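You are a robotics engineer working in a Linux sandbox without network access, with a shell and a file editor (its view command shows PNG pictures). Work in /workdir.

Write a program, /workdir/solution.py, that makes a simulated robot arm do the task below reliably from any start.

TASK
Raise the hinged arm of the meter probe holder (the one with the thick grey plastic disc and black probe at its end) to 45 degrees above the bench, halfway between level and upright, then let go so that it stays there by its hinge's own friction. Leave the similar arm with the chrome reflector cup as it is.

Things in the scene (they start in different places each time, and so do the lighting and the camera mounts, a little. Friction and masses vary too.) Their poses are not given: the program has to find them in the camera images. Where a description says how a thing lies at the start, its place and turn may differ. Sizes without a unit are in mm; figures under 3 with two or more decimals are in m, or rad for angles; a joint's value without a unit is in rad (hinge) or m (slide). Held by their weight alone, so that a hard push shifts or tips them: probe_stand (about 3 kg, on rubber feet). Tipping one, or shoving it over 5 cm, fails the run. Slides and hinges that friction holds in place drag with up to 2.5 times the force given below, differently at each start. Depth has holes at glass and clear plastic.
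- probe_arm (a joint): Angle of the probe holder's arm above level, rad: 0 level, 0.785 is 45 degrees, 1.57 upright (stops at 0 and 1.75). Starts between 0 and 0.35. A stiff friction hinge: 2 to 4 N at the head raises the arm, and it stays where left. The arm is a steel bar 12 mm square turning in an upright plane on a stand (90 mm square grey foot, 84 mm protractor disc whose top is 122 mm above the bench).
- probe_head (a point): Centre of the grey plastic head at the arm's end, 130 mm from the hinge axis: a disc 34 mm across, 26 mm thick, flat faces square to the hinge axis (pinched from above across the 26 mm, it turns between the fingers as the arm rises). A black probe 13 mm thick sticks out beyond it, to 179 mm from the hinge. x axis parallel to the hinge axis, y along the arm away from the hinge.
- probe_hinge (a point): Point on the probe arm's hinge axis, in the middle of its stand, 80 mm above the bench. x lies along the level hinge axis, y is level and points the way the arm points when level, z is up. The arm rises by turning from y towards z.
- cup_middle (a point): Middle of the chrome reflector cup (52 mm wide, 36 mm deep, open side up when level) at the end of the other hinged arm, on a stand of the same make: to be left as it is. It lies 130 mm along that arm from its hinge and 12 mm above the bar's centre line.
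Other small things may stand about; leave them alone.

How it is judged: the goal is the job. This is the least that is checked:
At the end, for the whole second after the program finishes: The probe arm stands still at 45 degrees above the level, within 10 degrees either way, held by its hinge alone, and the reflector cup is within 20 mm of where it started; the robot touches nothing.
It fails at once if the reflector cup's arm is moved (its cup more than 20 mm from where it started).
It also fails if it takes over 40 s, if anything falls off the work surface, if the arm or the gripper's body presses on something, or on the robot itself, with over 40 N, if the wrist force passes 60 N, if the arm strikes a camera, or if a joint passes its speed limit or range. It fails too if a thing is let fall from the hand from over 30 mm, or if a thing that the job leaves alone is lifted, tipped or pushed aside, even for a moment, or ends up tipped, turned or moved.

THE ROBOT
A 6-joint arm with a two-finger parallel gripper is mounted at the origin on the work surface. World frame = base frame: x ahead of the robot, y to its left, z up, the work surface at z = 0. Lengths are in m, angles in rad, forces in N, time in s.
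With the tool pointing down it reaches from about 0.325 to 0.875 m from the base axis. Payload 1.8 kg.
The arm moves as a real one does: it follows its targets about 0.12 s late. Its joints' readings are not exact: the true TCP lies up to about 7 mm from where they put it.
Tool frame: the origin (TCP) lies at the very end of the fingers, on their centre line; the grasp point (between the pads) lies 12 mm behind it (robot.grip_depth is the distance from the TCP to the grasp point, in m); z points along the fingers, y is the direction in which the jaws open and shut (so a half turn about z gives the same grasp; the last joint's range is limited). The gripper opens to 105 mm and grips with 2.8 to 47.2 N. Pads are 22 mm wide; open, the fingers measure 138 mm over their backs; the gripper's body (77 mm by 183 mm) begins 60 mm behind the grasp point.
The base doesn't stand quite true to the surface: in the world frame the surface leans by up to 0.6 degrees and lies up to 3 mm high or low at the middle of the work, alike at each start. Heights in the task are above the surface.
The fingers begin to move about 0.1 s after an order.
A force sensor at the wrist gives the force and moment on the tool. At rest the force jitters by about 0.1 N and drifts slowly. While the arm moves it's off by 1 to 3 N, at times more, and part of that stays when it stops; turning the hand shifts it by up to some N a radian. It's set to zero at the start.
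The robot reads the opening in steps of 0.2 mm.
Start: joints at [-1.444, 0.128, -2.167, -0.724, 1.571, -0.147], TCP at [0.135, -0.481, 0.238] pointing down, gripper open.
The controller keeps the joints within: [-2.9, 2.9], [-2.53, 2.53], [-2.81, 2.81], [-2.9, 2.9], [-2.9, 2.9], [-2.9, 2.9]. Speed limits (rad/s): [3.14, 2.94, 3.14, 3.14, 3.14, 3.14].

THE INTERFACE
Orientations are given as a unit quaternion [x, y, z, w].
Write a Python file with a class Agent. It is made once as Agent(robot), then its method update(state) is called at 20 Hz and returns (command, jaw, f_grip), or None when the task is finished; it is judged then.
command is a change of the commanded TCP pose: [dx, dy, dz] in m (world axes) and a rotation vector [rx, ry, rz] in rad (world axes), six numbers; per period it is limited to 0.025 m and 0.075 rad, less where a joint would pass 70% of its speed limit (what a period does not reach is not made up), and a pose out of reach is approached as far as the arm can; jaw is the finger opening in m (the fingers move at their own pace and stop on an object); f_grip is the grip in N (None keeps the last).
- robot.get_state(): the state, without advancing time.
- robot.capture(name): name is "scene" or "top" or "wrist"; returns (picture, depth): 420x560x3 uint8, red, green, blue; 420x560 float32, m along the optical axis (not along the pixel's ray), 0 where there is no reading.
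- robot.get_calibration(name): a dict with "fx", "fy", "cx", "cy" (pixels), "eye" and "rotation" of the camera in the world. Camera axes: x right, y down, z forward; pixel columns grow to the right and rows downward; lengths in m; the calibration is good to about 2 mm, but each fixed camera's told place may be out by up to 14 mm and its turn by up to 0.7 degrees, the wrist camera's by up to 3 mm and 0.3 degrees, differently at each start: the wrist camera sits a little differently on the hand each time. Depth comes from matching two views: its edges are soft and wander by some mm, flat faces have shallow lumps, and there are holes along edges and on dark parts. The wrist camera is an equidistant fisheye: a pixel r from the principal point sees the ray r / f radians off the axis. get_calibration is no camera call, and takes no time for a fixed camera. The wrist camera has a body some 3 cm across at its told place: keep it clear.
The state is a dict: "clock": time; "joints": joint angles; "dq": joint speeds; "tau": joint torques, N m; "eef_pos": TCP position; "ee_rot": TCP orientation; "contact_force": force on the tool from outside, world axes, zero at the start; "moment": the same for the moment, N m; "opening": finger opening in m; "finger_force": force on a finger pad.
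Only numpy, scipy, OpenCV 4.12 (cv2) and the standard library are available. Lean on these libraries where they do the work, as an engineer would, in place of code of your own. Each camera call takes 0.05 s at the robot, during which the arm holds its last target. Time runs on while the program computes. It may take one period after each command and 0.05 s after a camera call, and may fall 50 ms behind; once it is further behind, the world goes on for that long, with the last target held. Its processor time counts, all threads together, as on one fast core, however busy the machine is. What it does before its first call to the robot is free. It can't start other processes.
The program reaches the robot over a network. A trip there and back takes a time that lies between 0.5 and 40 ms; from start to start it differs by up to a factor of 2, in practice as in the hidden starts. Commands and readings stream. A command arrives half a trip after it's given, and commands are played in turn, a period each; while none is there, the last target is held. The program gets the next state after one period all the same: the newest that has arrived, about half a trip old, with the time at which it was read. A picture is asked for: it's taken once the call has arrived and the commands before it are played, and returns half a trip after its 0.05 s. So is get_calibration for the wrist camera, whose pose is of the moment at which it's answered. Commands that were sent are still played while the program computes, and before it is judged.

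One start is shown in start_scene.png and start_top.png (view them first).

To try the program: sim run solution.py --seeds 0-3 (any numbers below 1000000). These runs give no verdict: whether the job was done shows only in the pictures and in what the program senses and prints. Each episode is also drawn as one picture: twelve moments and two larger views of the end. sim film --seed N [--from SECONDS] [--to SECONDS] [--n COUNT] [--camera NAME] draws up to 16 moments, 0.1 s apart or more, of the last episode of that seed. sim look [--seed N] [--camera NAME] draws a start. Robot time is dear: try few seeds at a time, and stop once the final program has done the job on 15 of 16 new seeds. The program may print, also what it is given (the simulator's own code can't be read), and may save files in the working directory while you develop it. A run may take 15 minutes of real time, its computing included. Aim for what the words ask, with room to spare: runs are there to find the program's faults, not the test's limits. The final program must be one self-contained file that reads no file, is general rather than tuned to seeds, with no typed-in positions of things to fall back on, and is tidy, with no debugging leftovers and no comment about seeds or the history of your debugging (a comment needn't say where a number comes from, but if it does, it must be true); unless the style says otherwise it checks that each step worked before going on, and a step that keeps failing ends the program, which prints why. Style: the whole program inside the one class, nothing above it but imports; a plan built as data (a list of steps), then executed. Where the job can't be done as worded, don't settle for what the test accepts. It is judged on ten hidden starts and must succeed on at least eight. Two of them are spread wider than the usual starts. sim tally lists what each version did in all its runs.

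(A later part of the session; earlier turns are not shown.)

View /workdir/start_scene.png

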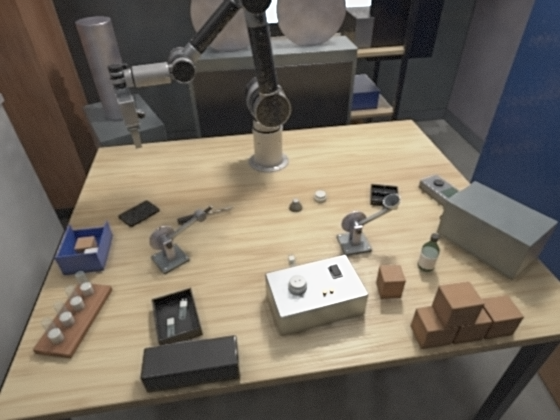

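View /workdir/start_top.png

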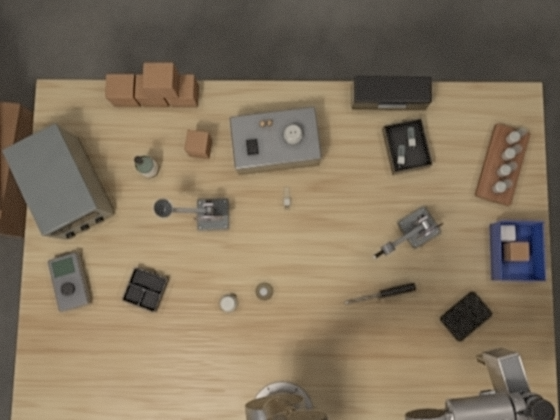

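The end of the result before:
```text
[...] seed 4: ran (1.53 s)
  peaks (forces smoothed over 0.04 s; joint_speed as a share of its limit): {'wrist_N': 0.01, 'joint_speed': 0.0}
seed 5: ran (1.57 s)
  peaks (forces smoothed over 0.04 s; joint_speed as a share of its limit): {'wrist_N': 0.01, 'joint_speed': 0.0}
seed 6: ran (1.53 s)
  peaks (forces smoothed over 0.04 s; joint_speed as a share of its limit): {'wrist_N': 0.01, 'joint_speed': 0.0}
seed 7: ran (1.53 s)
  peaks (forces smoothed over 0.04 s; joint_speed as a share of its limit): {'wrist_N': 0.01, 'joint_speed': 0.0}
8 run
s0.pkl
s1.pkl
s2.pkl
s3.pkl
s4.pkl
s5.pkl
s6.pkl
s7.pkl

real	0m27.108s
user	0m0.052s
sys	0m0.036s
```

```bash
cd /workdir; cat > lib.py <<'E'
import numpy as np, cv2, pickle
from scipy.spatial.transform import Rotation as Rot
def cloud(depth, c, fish=False):
    v,u=np.mgrid[:depth.shape[0],:depth.shape[1]]
    x=(u-c['cx'])/c['fx']; y=(v-c['cy'])/c['fy']
    if fish:
        r=np.hypot(x,y)+1e-9; k=np.tan(np.minimum(r,1.5))/r; x=x*k;y=y*k
    P=np.stack([x*depth,y*depth,depth],-1)
    return P@Rot.from_quat(c['rotation']).as_matrix().T+c['eye']
def col(z,lo,hi,valid):
    im=cv2.applyColorMap(np.uint8(np.clip((z-lo)/(hi-lo),0,1)*255),cv2.COLORMAP_TURBO); im[~valid]=0; return im
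E
python3 -c "
from lib import *
rows=[]
for k in (0,1,2):
    d=pickle.load(open(f'data/s{k}.pkl','rb'))
    im,dp,c=d['top']; P=cloud(dp,c)
    sl=np.s_[110:290,100:470]
    rows.append(cv2.resize(np.hstack([im[sl][...,::-1],col(P[...,2],-.02,.18,dp>0)[sl]]),None,fx=2.5,fy=2.5,interpolation=cv2.INTER_NEAREST))
cv2.imwrite('m.png',np.vstack(rows))
rows=[]
for k in (0,1,2):
    d=pickle.load(open(f'data/s{k}.pkl','rb'))
    im,dp,c=d['scene']; P=cloud(dp,c)
    sl=np.s_[150:330,100:470]
    rows.append(cv2.resize(np.hstack([im[sl][...,::-1],col(P[...,2],-.02,.18,dp>0)[sl]]),None,fx=2.5,fy=2.5,interpolation=cv2.INTER_NEAREST))
cv2.imwrite('m2.png',np.vstack(rows))
"
```

View /workdir/m.png

View /workdir/m2.png

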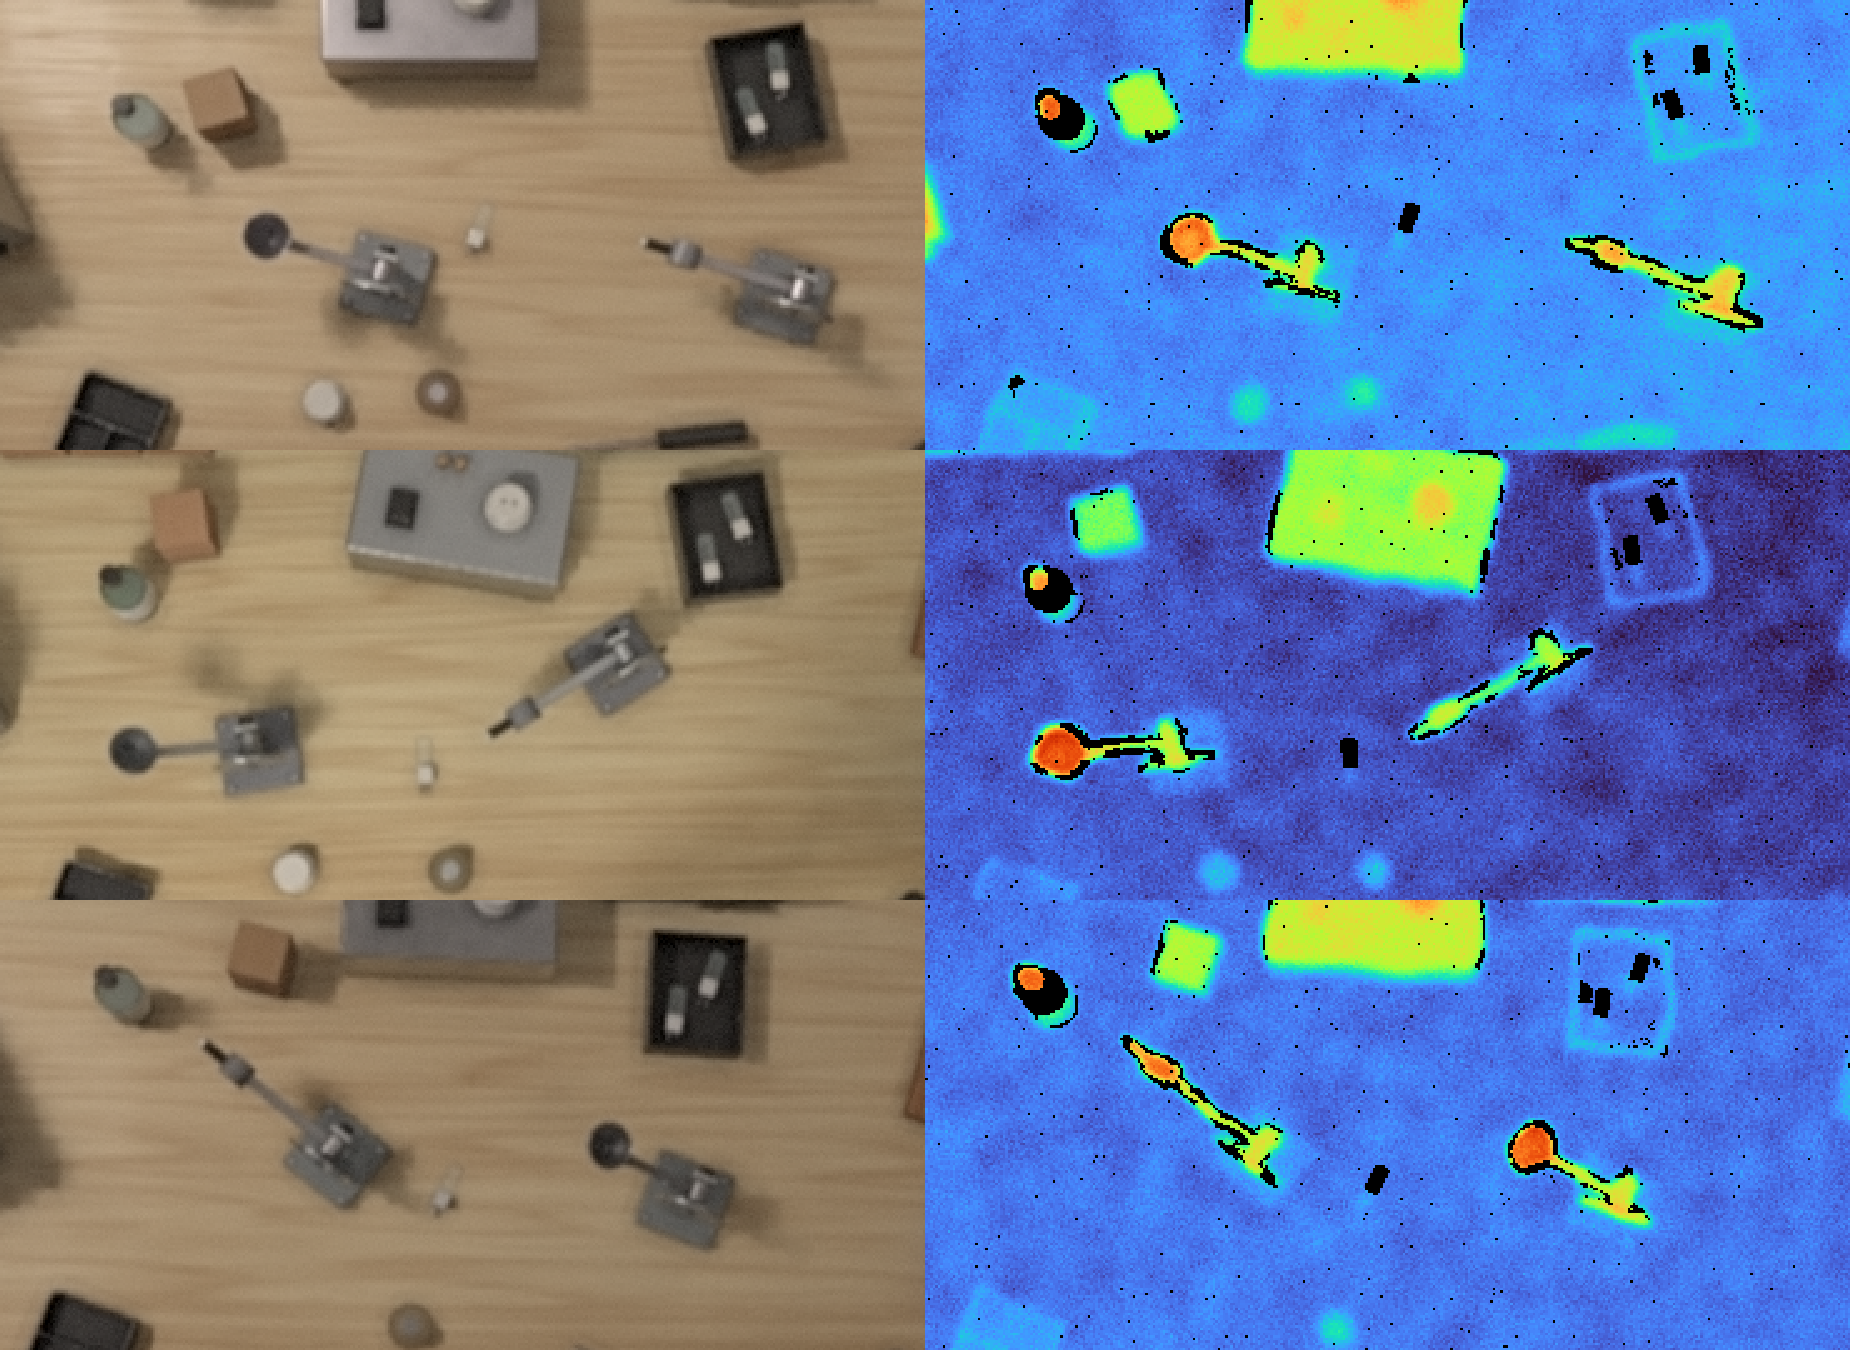

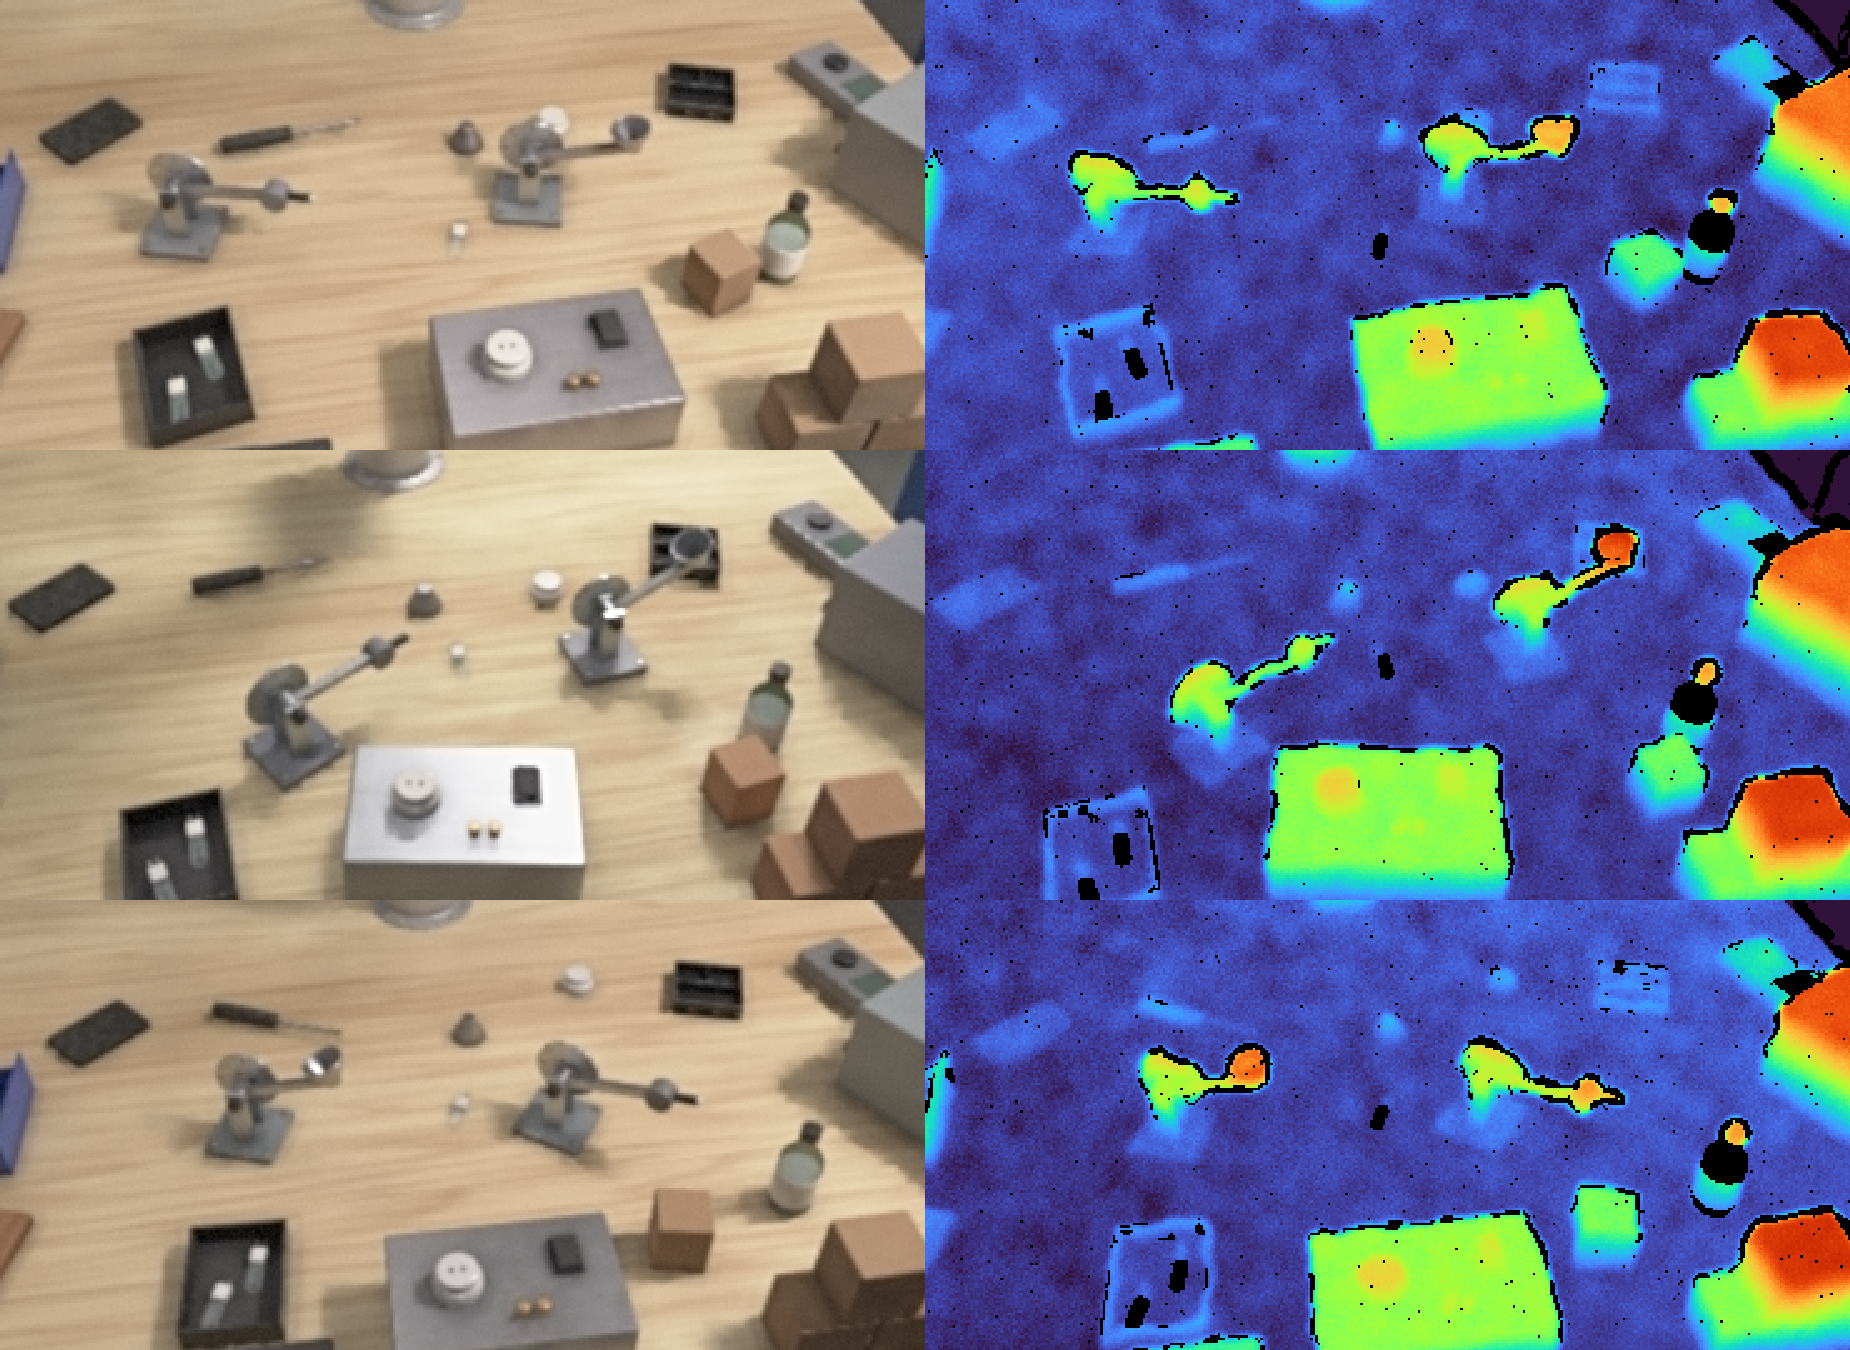

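```bash
cd /workdir; cat > coarse.py <<'E'
from lib import *
def plane(P,ok):
    Q=P[ok&(abs(P[...,2])<.04)&(np.hypot(P[...,0],P[...,1])<.9)&(P[...,0]>.1)][::7]
    A=np.c_[Q[:,:2],np.ones(len(Q))]; k=np.ones(len(Q),bool)
    for t in (.015,.008,.005,.005):
        c=np.linalg.lstsq(A[k],Q[k,2],rcond=None)[0]; k=abs(A@c-Q[:,2])<t
    return c
def cands(dp,c):
    P=cloud(dp,c); pl=plane(P,dp>0); h=P[...,2]-P[...,:2]@pl[:2]-pl[2]
    m=(dp>0)&(h>.06)&(h<.25)&(np.hypot(P[...,0],P[...,1])>.25)
    n,L=cv2.connectedComponents(cv2.dilate(m.astype('u1'),np.ones((3,3),'u1')))
    out=[]
    for i in range(1,n):
        k=(L==i)&m
        if not 100<k.sum()<1500: continue
        Q=np.c_[P[k][:,:2],h[k]]; mu=Q[:,:2].mean(0); u=np.linalg.svd(Q[:,:2]-mu,full_matrices=False)[2][0]
        if u[1]<0:u=-u
        s=(Q[:,:2]-mu)@u; t=(Q[:,:2]-mu)@[u[1],-u[0]]
        out.append((Q,mu,u,s,t))
    return pl,out
if __name__=='__main__':
  for k in range(8):
    d=pickle.load(open(f'data/s{k}.pkl','rb')); im,dp,c=d['top']
    pl,o=cands(dp,c); print(k,pl.round(4))
    for Q,mu,u,s,t in o:
        print('  ',len(Q),mu.round(3),round(np.degrees(np.arctan2(u[1],u[0]))),np.ptp(s).round(3),[int(1e3*np.ptp(t[(s>=a)&(s<a+.015)])) if ((s>=a)&(s<a+.015)).any() else 0 for a in np.arange(s.min(),s.max(),.015)],Q[:,2].max().round(3))
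E
python3 coarse.py
cat > cap2.py <<'E'
import sys; sys.path.insert(0,'/workdir')
import glob
E
cat lib.py >> cap2.py; sed -n '2,/^if __name/p' coarse.py | sed '$d' >> cap2.py; cat >> cap2.py <<'E'
class Agent:
    def __init__(s, robot): s.r=robot; s.g=s.run()
    def update(s, st):
        s.st=st; return next(s.g,None)
    def move(s,p,yaw):
        p0,y0=s.p,s.yaw
        n=int(max(np.linalg.norm(p-p0)/.4,abs(yaw-y0)/.9,.4)*1.5/.05)+1
        for i in range(1,n+1):
            a=i/n;a=a*a*(3-2*a); q=p0+a*(p-p0); y=y0+a*(yaw-y0)
            yield np.r_[q-s.p,0,0,y-s.yaw],.105,None
            s.p,s.yaw=q,y
        for i in range(10): yield np.zeros(6),.105,None
    def run(s):
        s.p=s.st['eef_pos']; x=Rot.from_quat(s.st['ee_rot']).apply([1,0,0]); s.yaw=np.arctan2(x[1],x[0])
        im,dp,c=s.r.capture('top')+(s.r.get_calibration('top'),)
        pl,o=cands(dp,c)
        o=[a for a in o if .17<np.ptp(a[3])<.25 and np.ptp(a[4])<.09 and np.ptp(a[4][a[3]>a[3].max()-.05])<.042]
        Q,mu,u,ss,t=o[0]; psi=np.arctan2(u[1],u[0])
        d={'top':(im,dp,c),'views':[]}
        yield from s.move(s.p+[.05,0,.06],s.yaw)
        for yaw,z in ((psi-np.pi,.28),(psi-np.pi,.21)) if psi>1.4 else ((psi,.28),(psi,.21)):
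            x=np.array([np.cos(yaw),np.sin(yaw)])
            yield from s.move(np.r_[mu-x*.06,z],yaw)
            d['views'].append((*s.r.capture('wrist'),s.r.get_calibration('wrist'),s.st)); print(s.p,s.st['eef_pos'],s.st['joints'],s.st['contact_force'])
        pickle.dump(d,open(f'/workdir/data/w{psi:.3f}.pkl','wb'))
E
```

```text
0 [-0.0103 -0.0088  0.0214]
   387 [0.686 0.263] 44 0.072 [39, 50, 52, 50, 39] 0.082
   491 [0.526 0.153] 77 0.165 [44, 46, 22, 10, 9, 8, 5, 15, 45, 49, 42] 0.128
   480 [ 0.505 -0.323] 70 0.21 [5, 39, 56, 53, 31, 6, 8, 8, 9, 8, 19, 22, 17, 5] 0.105
1 [-0.0118  0.0097  0.0031]
   401 [0.754 0.306] 119 0.069 [52, 60, 62, 57, 36] 0.081
   351 [ 0.558 -0.119] 120 0.192 [30, 39, 31, 6, 6, 7, 9, 7, 12, 21, 24, 21, 6] 0.103
   549 [0.493 0.297] 93 0.188 [6, 42, 52, 38, 23, 3, 6, 21, 43, 54, 54, 52, 12] 0.158
2 [-0.0033  0.0009  0.0112]
   385 [0.777 0.199] 169 0.064 [53, 52, 54, 50, 31] 0.083
   393 [0.603 0.165] 53 0.198 [49, 49, 21, 5, 6, 10, 7, 6, 11, 21, 22, 16, 8, 0] 0.13
   498 [ 0.539 -0.229] 64 0.169 [12, 35, 47, 36, 27, 13, 10, 11, 25, 41, 43, 34] 0.144
3 [-0.0099  0.0008  0.012 ]
   390 [0.712 0.241] 17 0.066 [46, 54, 51, 53, 26] 0.084
   550 [ 0.591 -0.145] 88 0.156 [5, 48, 48, 33, 14, 16, 15, 38, 50, 47, 23] 0.155
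   405 [0.486 0.183] 84 0.195 [46, 45, 14, 12, 10, 10, 10, 4, 20, 25, 19, 9, 8] 0.142
4 [-0.0115 -0.      0.0056]
   380 [0.679 0.245] 23 0.061 [55, 55, 51, 48, 32] 0.083
   590 [ 0.569 -0.275] 50 0.163 [7, 21, 51, 57, 41, 33, 10, 13, 45, 50, 30] 0.157
   420 [0.542 0.331] 76 0.211 [7, 47, 45, 8, 8, 10, 11, 10, 9, 22, 23, 25, 12, 5, 0] 0.124
5 [-0.0057 -0.0093  0.0019]
   439 [0.747 0.234] 17 0.069 [48, 56, 56, 55, 38] 0.085
   477 [ 0.563 -0.207] 78 0.163 [48, 42, 24, 12, 11, 8, 8, 21, 44, 48, 34] 0.106
   348 [0.471 0.275] 75 0.19 [48, 50, 8, 6, 3, 4, 5, 11, 10, 21, 22, 14, 8] 0.106
6 [-0.0089 -0.0011  0.0008]
   1013 [0.643 0.221] 31 0.218 [14, 46, 60, 60, 16, 12, 12, 34, 45, 94, 94, 72, 69, 43, 19] 0.149
   483 [ 0.503 -0.306] 84 0.19 [5, 48, 51, 36, 30, 13, 13, 12, 17, 17, 27, 22, 6] 0.144
7 [ 0.001  -0.0024  0.0045]
   421 [0.769 0.228] 62 0.067 [53, 55, 56, 56, 29] 0.087
   571 [0.505 0.285] 105 0.191 [8, 34, 53, 46, 28, 9, 9, 8, 12, 30, 46, 46, 16] 0.121
   500 [ 0.48  -0.269] 81 0.186 [52, 54, 41, 12, 12, 11, 8, 11, 26, 26, 23, 3, 5] 0.12
```

```bash
cd /workdir; sim run cap2.py --seeds 0-2; ls data; python3 -c "
from lib import *
import glob
rows=[]
for f in sorted(glob.glob('data/w*.pkl')):
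    d=pickle.load(open(f,'rb')); r=[]
    for im,dp,c,st in d['views']:
        P=cloud(dp,c,True); r+=[im[...,::-1],col(P[...,2],-.02,.18,dp>0)]
    rows.append(np.hstack(r))
cv2.imwrite('m.png',np.vstack(rows))"
```

View /workdir/m.png

```text
seed 0: ran (7.32 s)
  peaks (forces smoothed over 0.04 s; joint_speed as a share of its limit): {'wrist_N': 1.14, 'joint_speed': 0.42}
  printed:
    [0.49246485 0.24236467 0.28      ] [0.49238498 0.24187661 0.28186025] [ 0.32297044  0.1671895  -1.95233118 -0.55064378  1.5707746   2.00393425] [ 0.16455875 -0.45382521 -0.12284226]
    [0.49246485 0.24236467 0.21      ] [0.49265131 0.24197997 0.20996519] [ 0.32299419  0.29318397 -2.06393348 -0.78432957  1.57077723  2.00388278] [0.5894228  0.02801319 0.0604546 ]
seed 1: ran (6.42 s)
  peaks (forces smoothed over 0.04 s; joint_speed as a share of its limit): {'wrist_N': 1.2, 'joint_speed': 0.28}
  printed:
    [ 0.52847347 -0.06675332  0.28      ] [ 0.52825533 -0.06694205  0.28124388] [-0.26377233  0.13022118 -1.99817463 -0.55781724  1.57080665  0.78879433] [ 0.07100091  0.37704655 -0.36237255]
    [ 0.52847347 -0.06675332  0.21      ] [ 0.52895082 -0.06712132  0.2102117 ] [-0.26375692  0.26023053 -2.11239821 -0.80079722  1.57080723  0.78881021] [0.08278373 0.03841549 0.18971836]
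seed 2: ran (8.12 s)
  peaks (forces smoothed over 0.04 s; joint_speed as a share of its limit): {'wrist_N': 1.16, 'joint_speed': 0.22}
  printed:
    [0.56696316 0.11731791 0.28      ] [0.56699938 0.11676924 0.28106479] [ 0.0764848   0.23923437 -1.8612151  -0.52996062  1.57081157 -0.8409796 ] [-0.48748559  0.26542508 -0.01070564]
    [0.56696316 0.11731791 0.21      ] [0.56720961 0.11678933 0.21004911] [ 0.07650606  0.3546751  -1.96891362 -0.75106637  1.57077341 -0.84096019] [-0.38109892  0.2801236  -0.19322842]
seed 0 drawn, picture: /workdir/pics/film_11_0.png
seed 1 drawn, picture: /workdir/pics/film_11_1.png
seed 2 drawn, picture: /workdir/pics/film_11_2.png
3 run
s0.pkl
s1.pkl
s2.pkl
s3.pkl
s4.pkl
s5.pkl
s6.pkl
s7.pkl
w0.917.pkl
w1.461.pkl
w2.089.pkl
```

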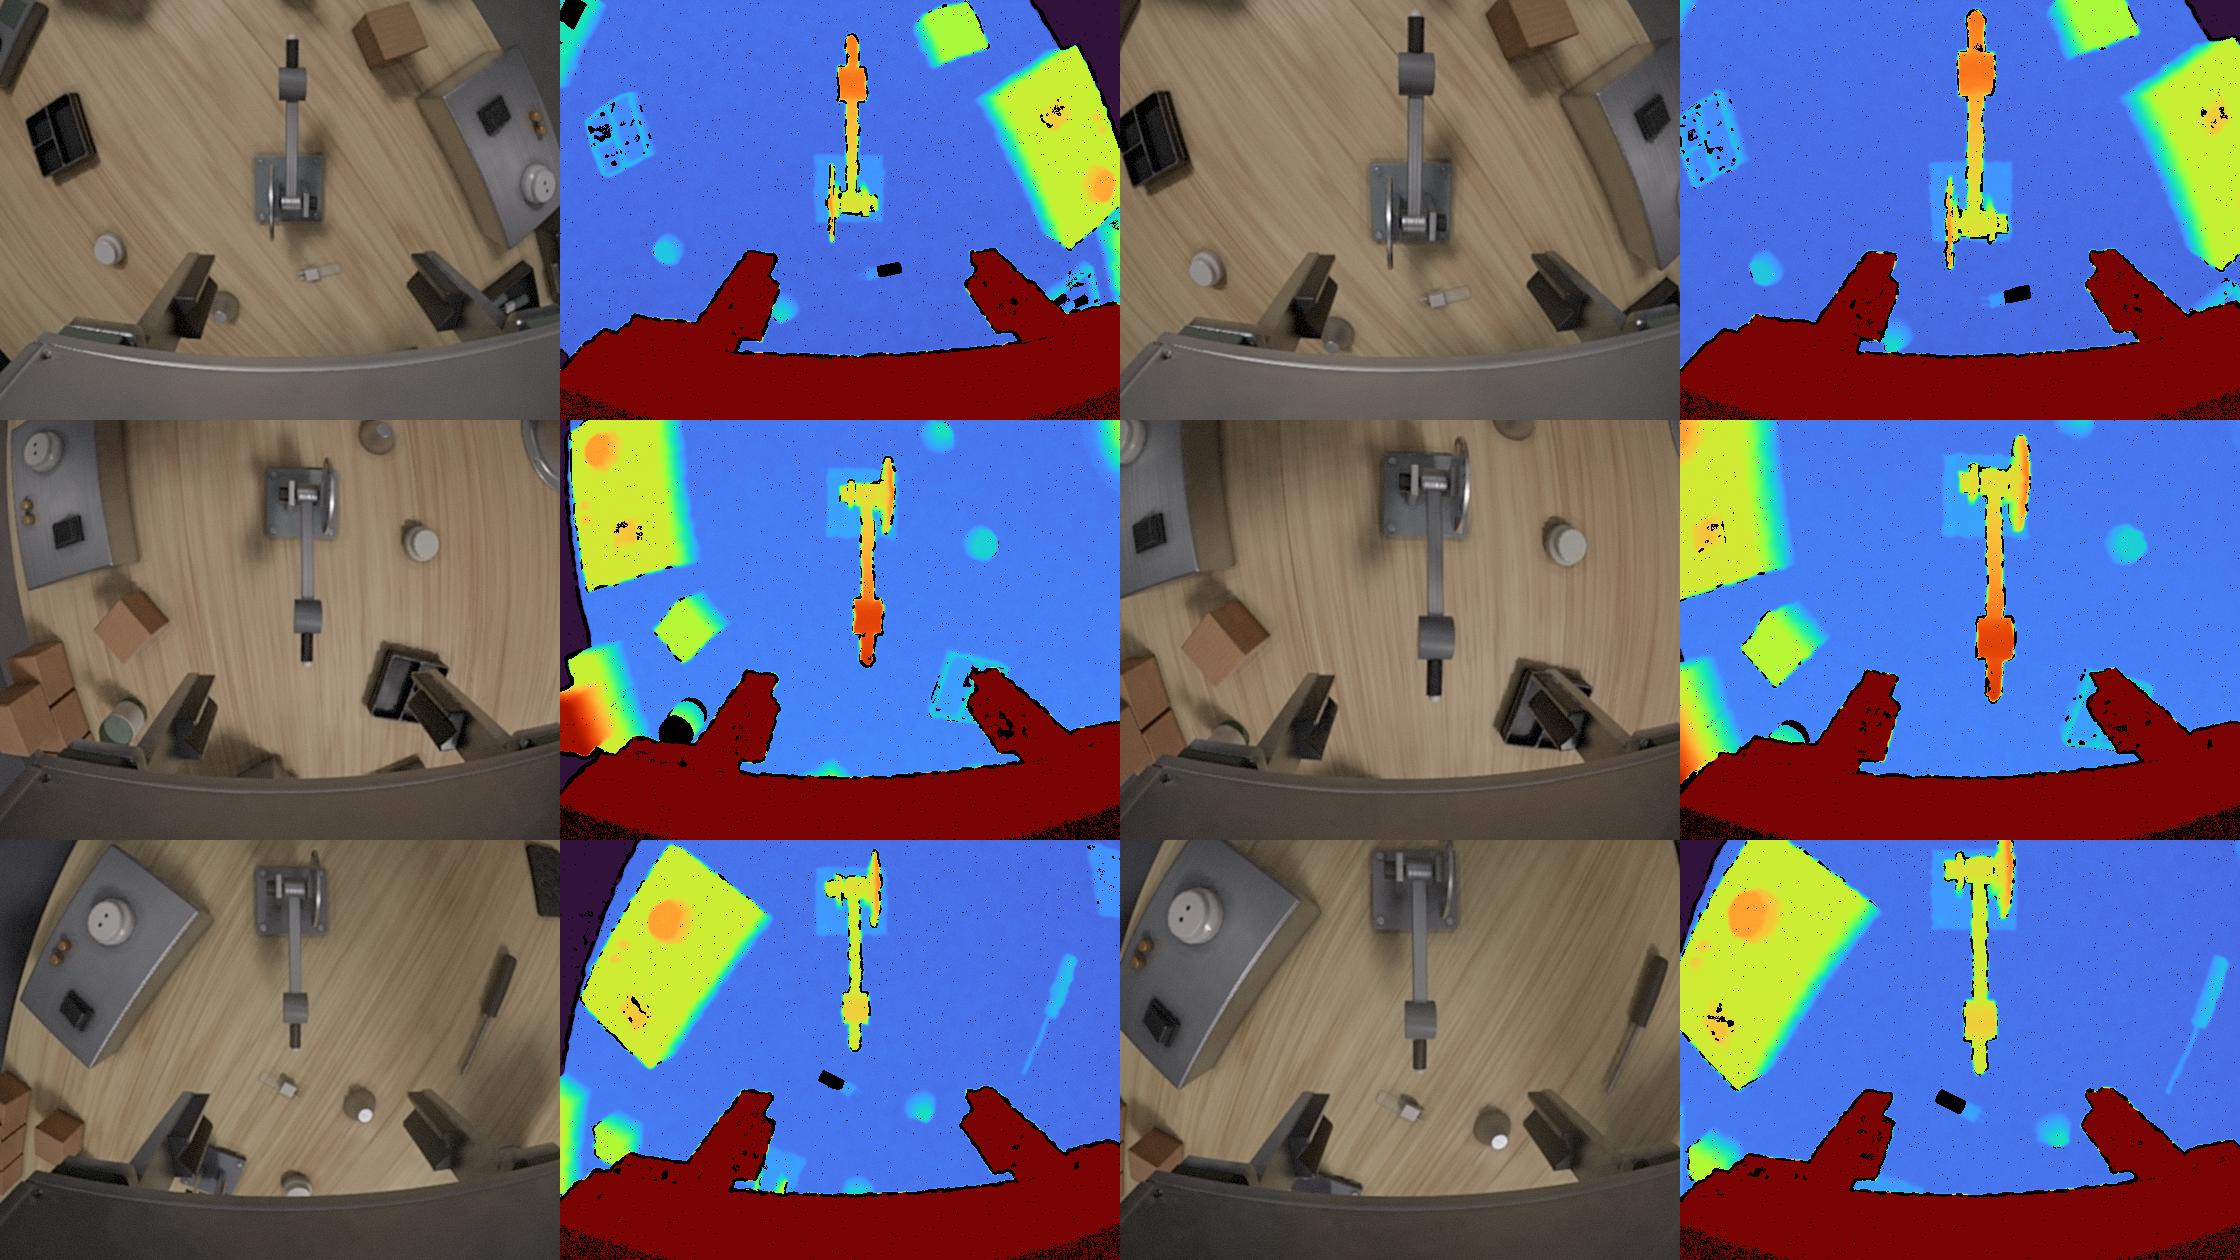

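```bash
cd /workdir; cat > v.py <<'E'
from coarse import *
import glob
from scipy.optimize import least_squares
def local(Q,p):
    x,y,psi,th=p[:4]; d=Q-[x,y,.08]; c,s=np.cos(psi),np.sin(psi)
    f=d[:,0]*c+d[:,1]*s; l=d[:,0]*s-d[:,1]*c
    return l,f,d[:,2],f*np.cos(th)+d[:,2]*np.sin(th),-f*np.sin(th)+d[:,2]*np.cos(th)
def box(*q):
    q=np.stack(q); return np.linalg.norm(np.maximum(q,0),axis=0)+np.minimum(q.max(0),0)
def sdf(Q,p):
    l,f,z,a,n=local(Q,p)
    return np.minimum.reduce([box(abs(l)-.006,abs(n)-.006,abs(a-.06)-.06),box(abs(l)-.013,np.hypot(a-.13,n)-.017),box(np.hypot(l,n)-.0065,abs(a-.15)-.029)])
rows=[]
for fn in sorted(glob.glob('data/w*.pkl')):
    d=pickle.load(open(fn,'rb')); r=[]
    pl,o=cands(*d['top'][1:]);o=[a for a in o if .17<np.ptp(a[3])<.25 and np.ptp(a[4])<.09 and np.ptp(a[4][a[3]>a[3].max()-.05])<.042]
    Q0,mu,u,ss,t=o[0]
    for im,dp,c,st in d['views']:
        P=cloud(dp,c,True); pl=plane(P,dp>0); P[...,2]-=P[...,:2]@pl[:2]+pl[2]
        k=(dp>0)&(P[...,2]<.18)&(np.linalg.norm(P[...,:2]-mu,axis=-1)<.16); Q=P[k]; C=im[k]
        p=np.r_[mu+u*(ss.max()-.175),np.arctan2(u[1],u[0]),.17]
        for it in range(3):
            l,f,z,a,n=local(Q,p); kk=(abs(l)<.025)&(a>.05)&(a<.2)&(abs(n)<.04)
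            p=least_squares(lambda p:sdf(Q[kk],p),p,loss='cauchy',f_scale=.002).x
        print(pl.round(4),p.round(4),np.median(abs(sdf(Q[kk],p))))
        l,f,z,a,n=local(Q,p); I=np.full((620,780,3),255,'u1')
        for g in np.arange(-.06,.2,.01): cv2.line(I,(int((g+.07)*3000),0),(int((g+.07)*3000),620),(225,225,225) if abs(g)>1e-6 and abs(g-.13)>1e-6 else (0,0,255))
        kk=(abs(l)<.05)
        for li,fi,zi,ci in sorted(zip(l[kk],f[kk],z[kk],C[kk].tolist()),key=lambda e:e[2]):
            cv2.circle(I,(int((fi+.07)*3000),int(230-zi*3000)),1,(0,0,0) if abs(li)<.005 else (255,150,0) if li>0 else (0,150,255),-1) if zi>-.03 else 0
            if zi>-.075: cv2.circle(I,(int((fi+.07)*3000),int(470+li*3000)),1,col(np.array([[zi]]),-.08,.08,np.array([[True]]))[0,0].tolist(),-1)
        cv2.circle(I,(210,230),126,(0,200,0)); cv2.circle(I,(int(210+390*np.cos(p[3])),int(230-390*np.sin(p[3]))),51,(0,200,0)); cv2.line(I,(0,470),(780,470),(0,0,255))
        r.append(I)
        R=Rot.from_quat(st['ee_rot']); print('   cam in tool',R.inv().apply(c['eye']-st['eef_pos']).round(4),(R.inv()*Rot.from_quat(c['rotation'])).as_rotvec().round(3))
        T=R.inv().apply(cloud(dp,c,True)[dp>0]-st['eef_pos']); T=T[(T[:,2]>-.02)&(T[:,2]<.01)&(abs(T[:,0])<.03)&(abs(T[:,1])<.08)]
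        for sg in (1,-1): print('   finger',np.percentile(T[T[:,1]*sg>0],[3,50,97],axis=0).T.round(4).tolist())
    rows.append(np.vstack(r))
cv2.imwrite('m.png',np.hstack(rows))
E
python3 v.py
```

View /workdir/m.png

```text
[0.0025 0.0035 0.0044] [0.5524 0.1082 0.9013 0.229 ] 0.0006210649065328802
   cam in tool [ 0.0744 -0.0167 -0.1548] [-0.22  -0.219  1.56 ]
   finger [[-0.0175, 0.0031, 0.0081], [0.0544, 0.0584, 0.0704], [-0.0196, -0.012, 0.0028]]
   finger [[-0.0153, 0.0071, 0.0084], [-0.0671, -0.0545, -0.0508], [-0.0196, -0.0124, 0.0038]]
[0.0021 0.0033 0.0046] [0.555  0.1058 0.9297 0.2303] 0.0006131391689827119
   cam in tool [ 0.0743 -0.0168 -0.1546] [-0.219 -0.219  1.56 ]
   finger [[-0.0156, 0.0036, 0.008], [0.0544, 0.0585, 0.07], [-0.0197, -0.0118, 0.0041]]
   finger [[-0.0161, 0.0069, 0.0081], [-0.0663, -0.0544, -0.0507], [-0.0196, -0.012, 0.0036]]
[0.0018 0.009  0.0084] [0.4646 0.1188 1.4318 0.3159] 0.0006534736775739274
   cam in tool [ 0.0743 -0.0169 -0.1542] [-0.22  -0.217  1.56 ]
   finger [[-0.0136, 0.0029, 0.0095], [0.0544, 0.0581, 0.0696], [-0.0195, -0.0126, 0.0027]]
   finger [[-0.0183, 0.0076, 0.0096], [-0.0669, -0.0535, -0.0502], [-0.0195, -0.0124, 0.0053]]
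[0.0025 0.0092 0.0078] [0.4668 0.118  1.4475 0.3168] 0.0005395686227405664
   cam in tool [ 0.0744 -0.0166 -0.1546] [-0.22  -0.218  1.56 ]
   finger [[-0.0148, 0.0035, 0.0096], [0.0544, 0.0581, 0.0706], [-0.0195, -0.013, 0.0021]]
   finger [[-0.0171, 0.008, 0.0095], [-0.0698, -0.0537, -0.0498], [-0.0193, -0.0126, 0.0035]]
[0.0017 0.0049 0.0074] [ 0.5819 -0.1813  1.987   0.1656] 0.0023251254679787954
   cam in tool [ 0.0745 -0.0168 -0.1545] [-0.22  -0.219  1.56 ]
   finger [[-0.0138, 0.0047, 0.0098], [0.0518, 0.0557, 0.0676], [-0.0196, -0.0124, 0.0029]]
   finger [[-0.0134, 0.0078, 0.0091], [-0.0695, -0.0565, -0.0531], [-0.0195, -0.0122, 0.0025]]
[0.0017 0.0048 0.0074] [ 0.5815 -0.1798  1.9897  0.1717] 0.0022225786564148264
   cam in tool [ 0.0743 -0.0166 -0.1546] [-0.22  -0.219  1.56 ]
   finger [[-0.015, 0.0027, 0.0095], [0.052, 0.056, 0.0687], [-0.0196, -0.0124, 0.0041]]
   finger [[-0.0166, 0.0077, 0.009], [-0.0687, -0.0564, -0.0529], [-0.0194, -0.0121, 0.0041]]
```

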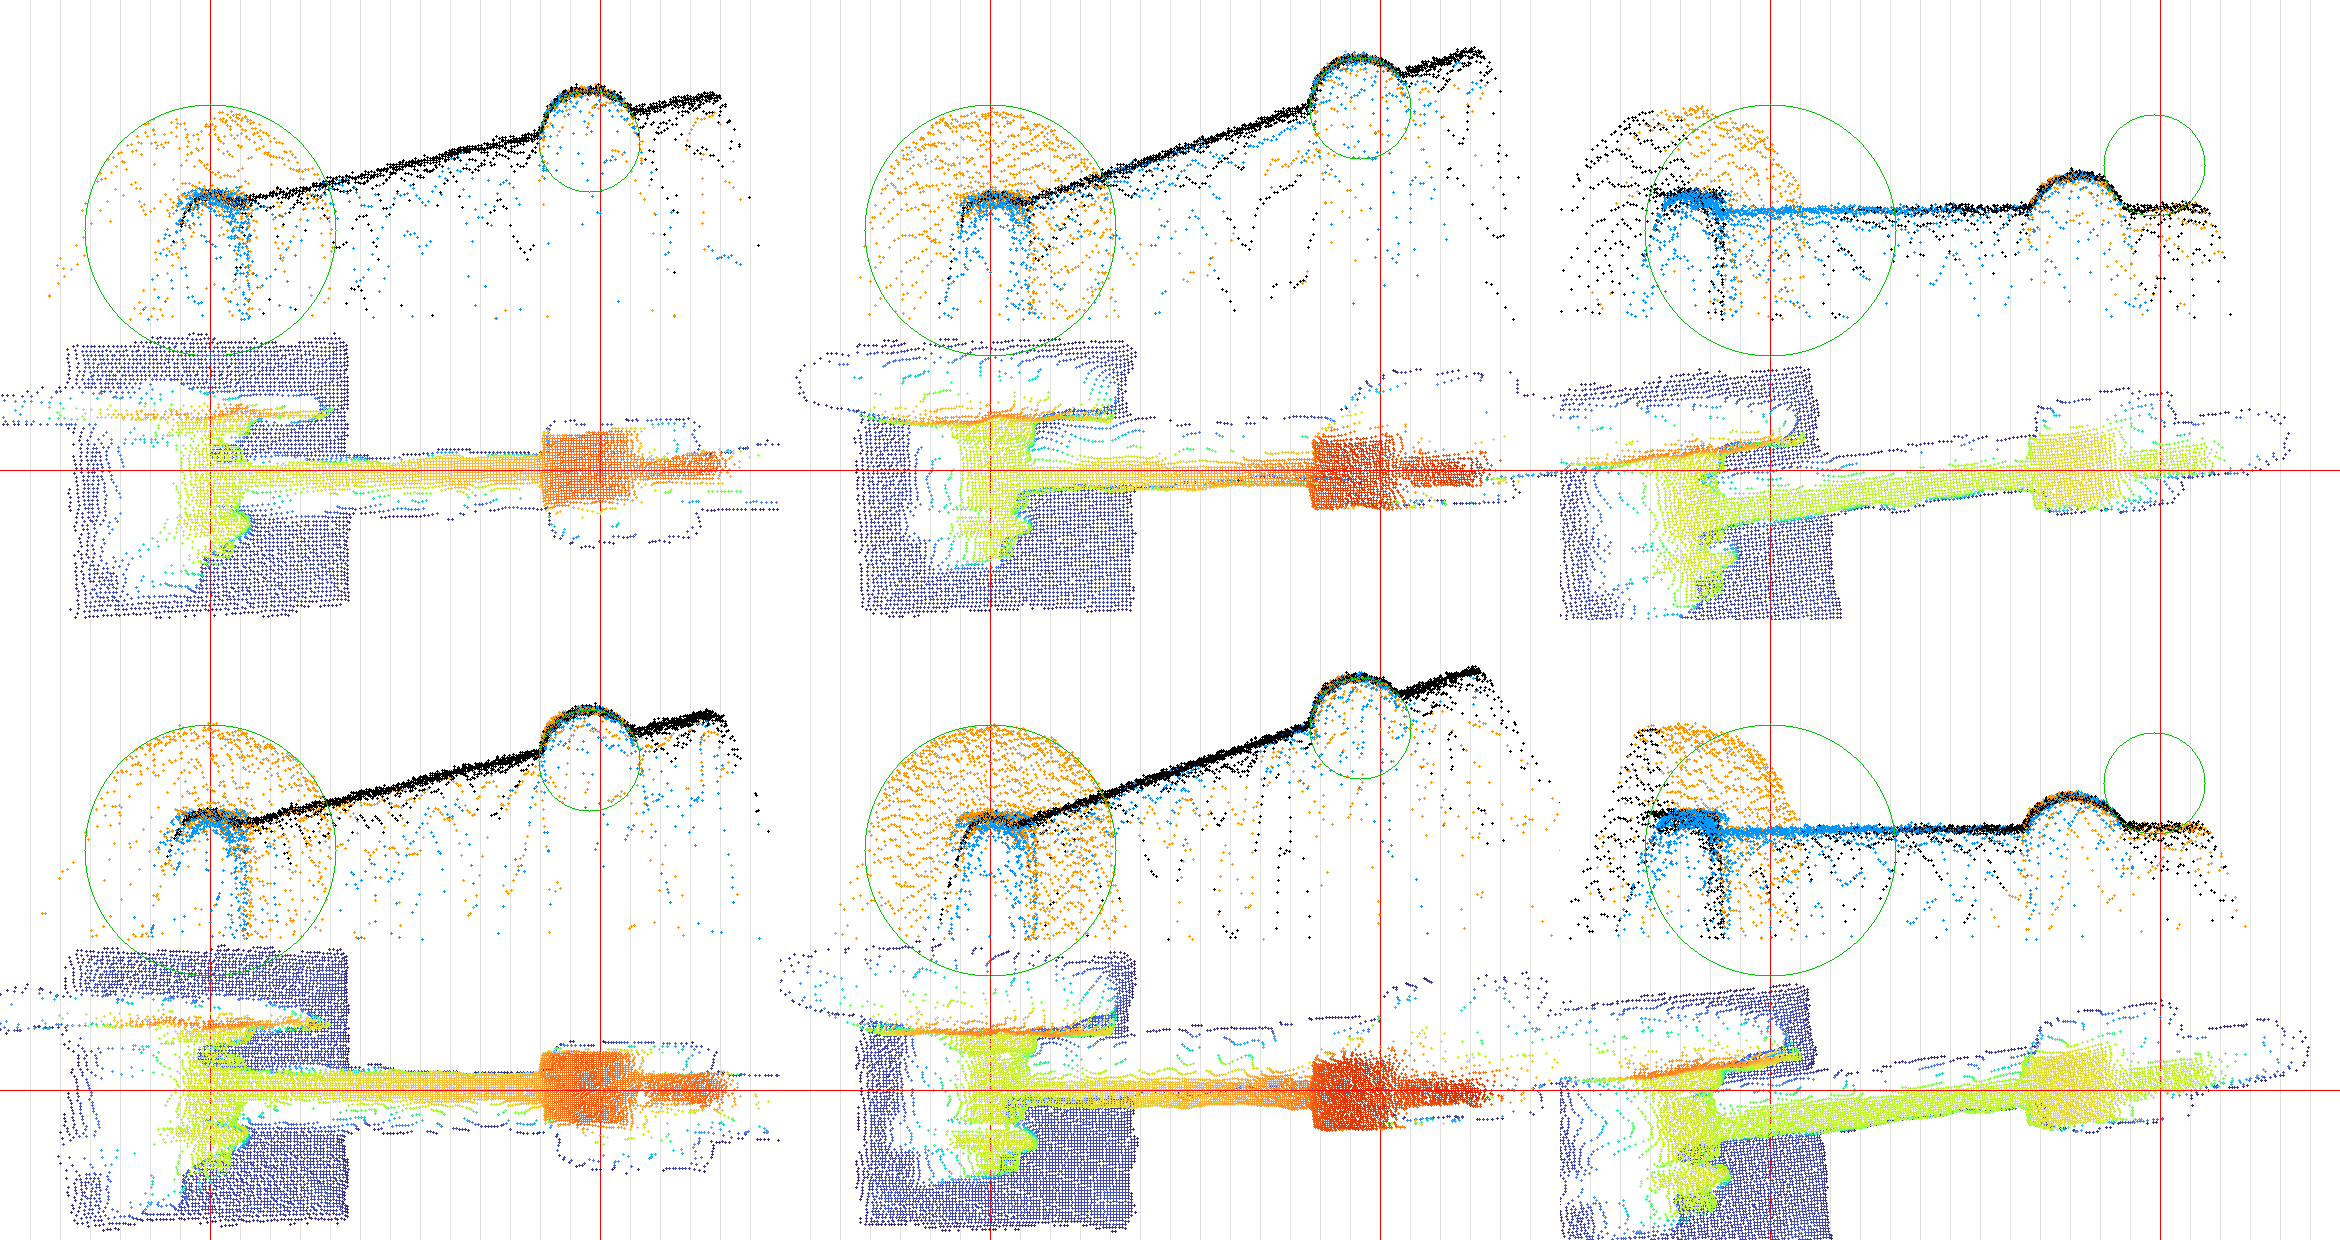

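```bash
cd /workdir; python3 -c "
from coarse import *
rows=[]
for k in range(8):
    d=pickle.load(open(f'data/s{k}.pkl','rb')); im,dp,c=d['top']; P=cloud(dp,c); pl=plane(P,dp>0); h=P[...,2]-P[...,:2]@pl[:2]-pl[2]
    m=(dp>0)&(h>.115)&(P[...,0]>.3)
    n,L=cv2.connectedComponents(cv2.dilate(m.astype('u1'),np.ones((3,3),'u1')))
    print(k,[(P[(L==i)&m][:,:2].mean(0).round(2).tolist(),int((L==i).sum()),float(h[(L==i)&m].max().round(3))) for i in range(1,n) if (L==i).sum()>25])
    rows.append(im[50:330,:,::-1])
cv2.imwrite('m.png',np.vstack([np.hstack(rows[i:i+2]) for i in (0,2,4,6)]))"
```

View /workdir/m.png

```text
0 [([0.89, 0.32], 992, 0.166), ([0.61, 0.6], 6443, 0.154), ([0.67, 0.35], 85, 0.132), ([0.54, 0.19], 207, 0.128)]
1 [([0.88, 0.36], 991, 0.167), ([0.75, -0.06], 70, 0.12), ([0.6, 0.63], 6424, 0.155), ([0.67, 0.36], 50, 0.13), ([0.49, 0.33], 357, 0.158)]
2 [([0.91, 0.34], 944, 0.169), ([0.85, -0.05], 113, 0.121), ([0.63, 0.61], 6559, 0.159), ([0.73, 0.35], 105, 0.132), ([0.64, 0.22], 101, 0.13), ([0.56, -0.18], 253, 0.144)]
3 [([0.9, 0.34], 1058, 0.167), ([0.77, 0.0], 58, 0.118), ([0.62, 0.6], 6439, 0.156), ([0.77, 0.39], 82, 0.131), ([0.59, -0.1], 347, 0.155), ([0.49, 0.24], 169, 0.142)]
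4 [([0.88, 0.33], 950, 0.168), ([0.61, 0.61], 6260, 0.156), ([0.75, 0.41], 92, 0.134), ([0.6, -0.23], 301, 0.157), ([0.55, 0.39], 63, 0.124)]
5 [([0.89, 0.34], 1075, 0.168), ([0.83, -0.06], 83, 0.12), ([0.61, 0.6], 6520, 0.156), ([0.71, 0.41], 96, 0.135)]
6 [([0.89, 0.33], 1044, 0.164), ([0.82, 0.0], 97, 0.119), ([0.62, 0.6], 6495, 0.155), ([0.71, 0.41], 70, 0.134), ([0.63, 0.25], 311, 0.149), ([0.51, -0.23], 147, 0.144)]
7 [([0.89, 0.34], 1026, 0.168), ([0.61, 0.61], 6557, 0.155), ([0.69, 0.36], 97, 0.131), ([0.49, 0.35], 116, 0.121), ([0.49, -0.2], 57, 0.12)]
```

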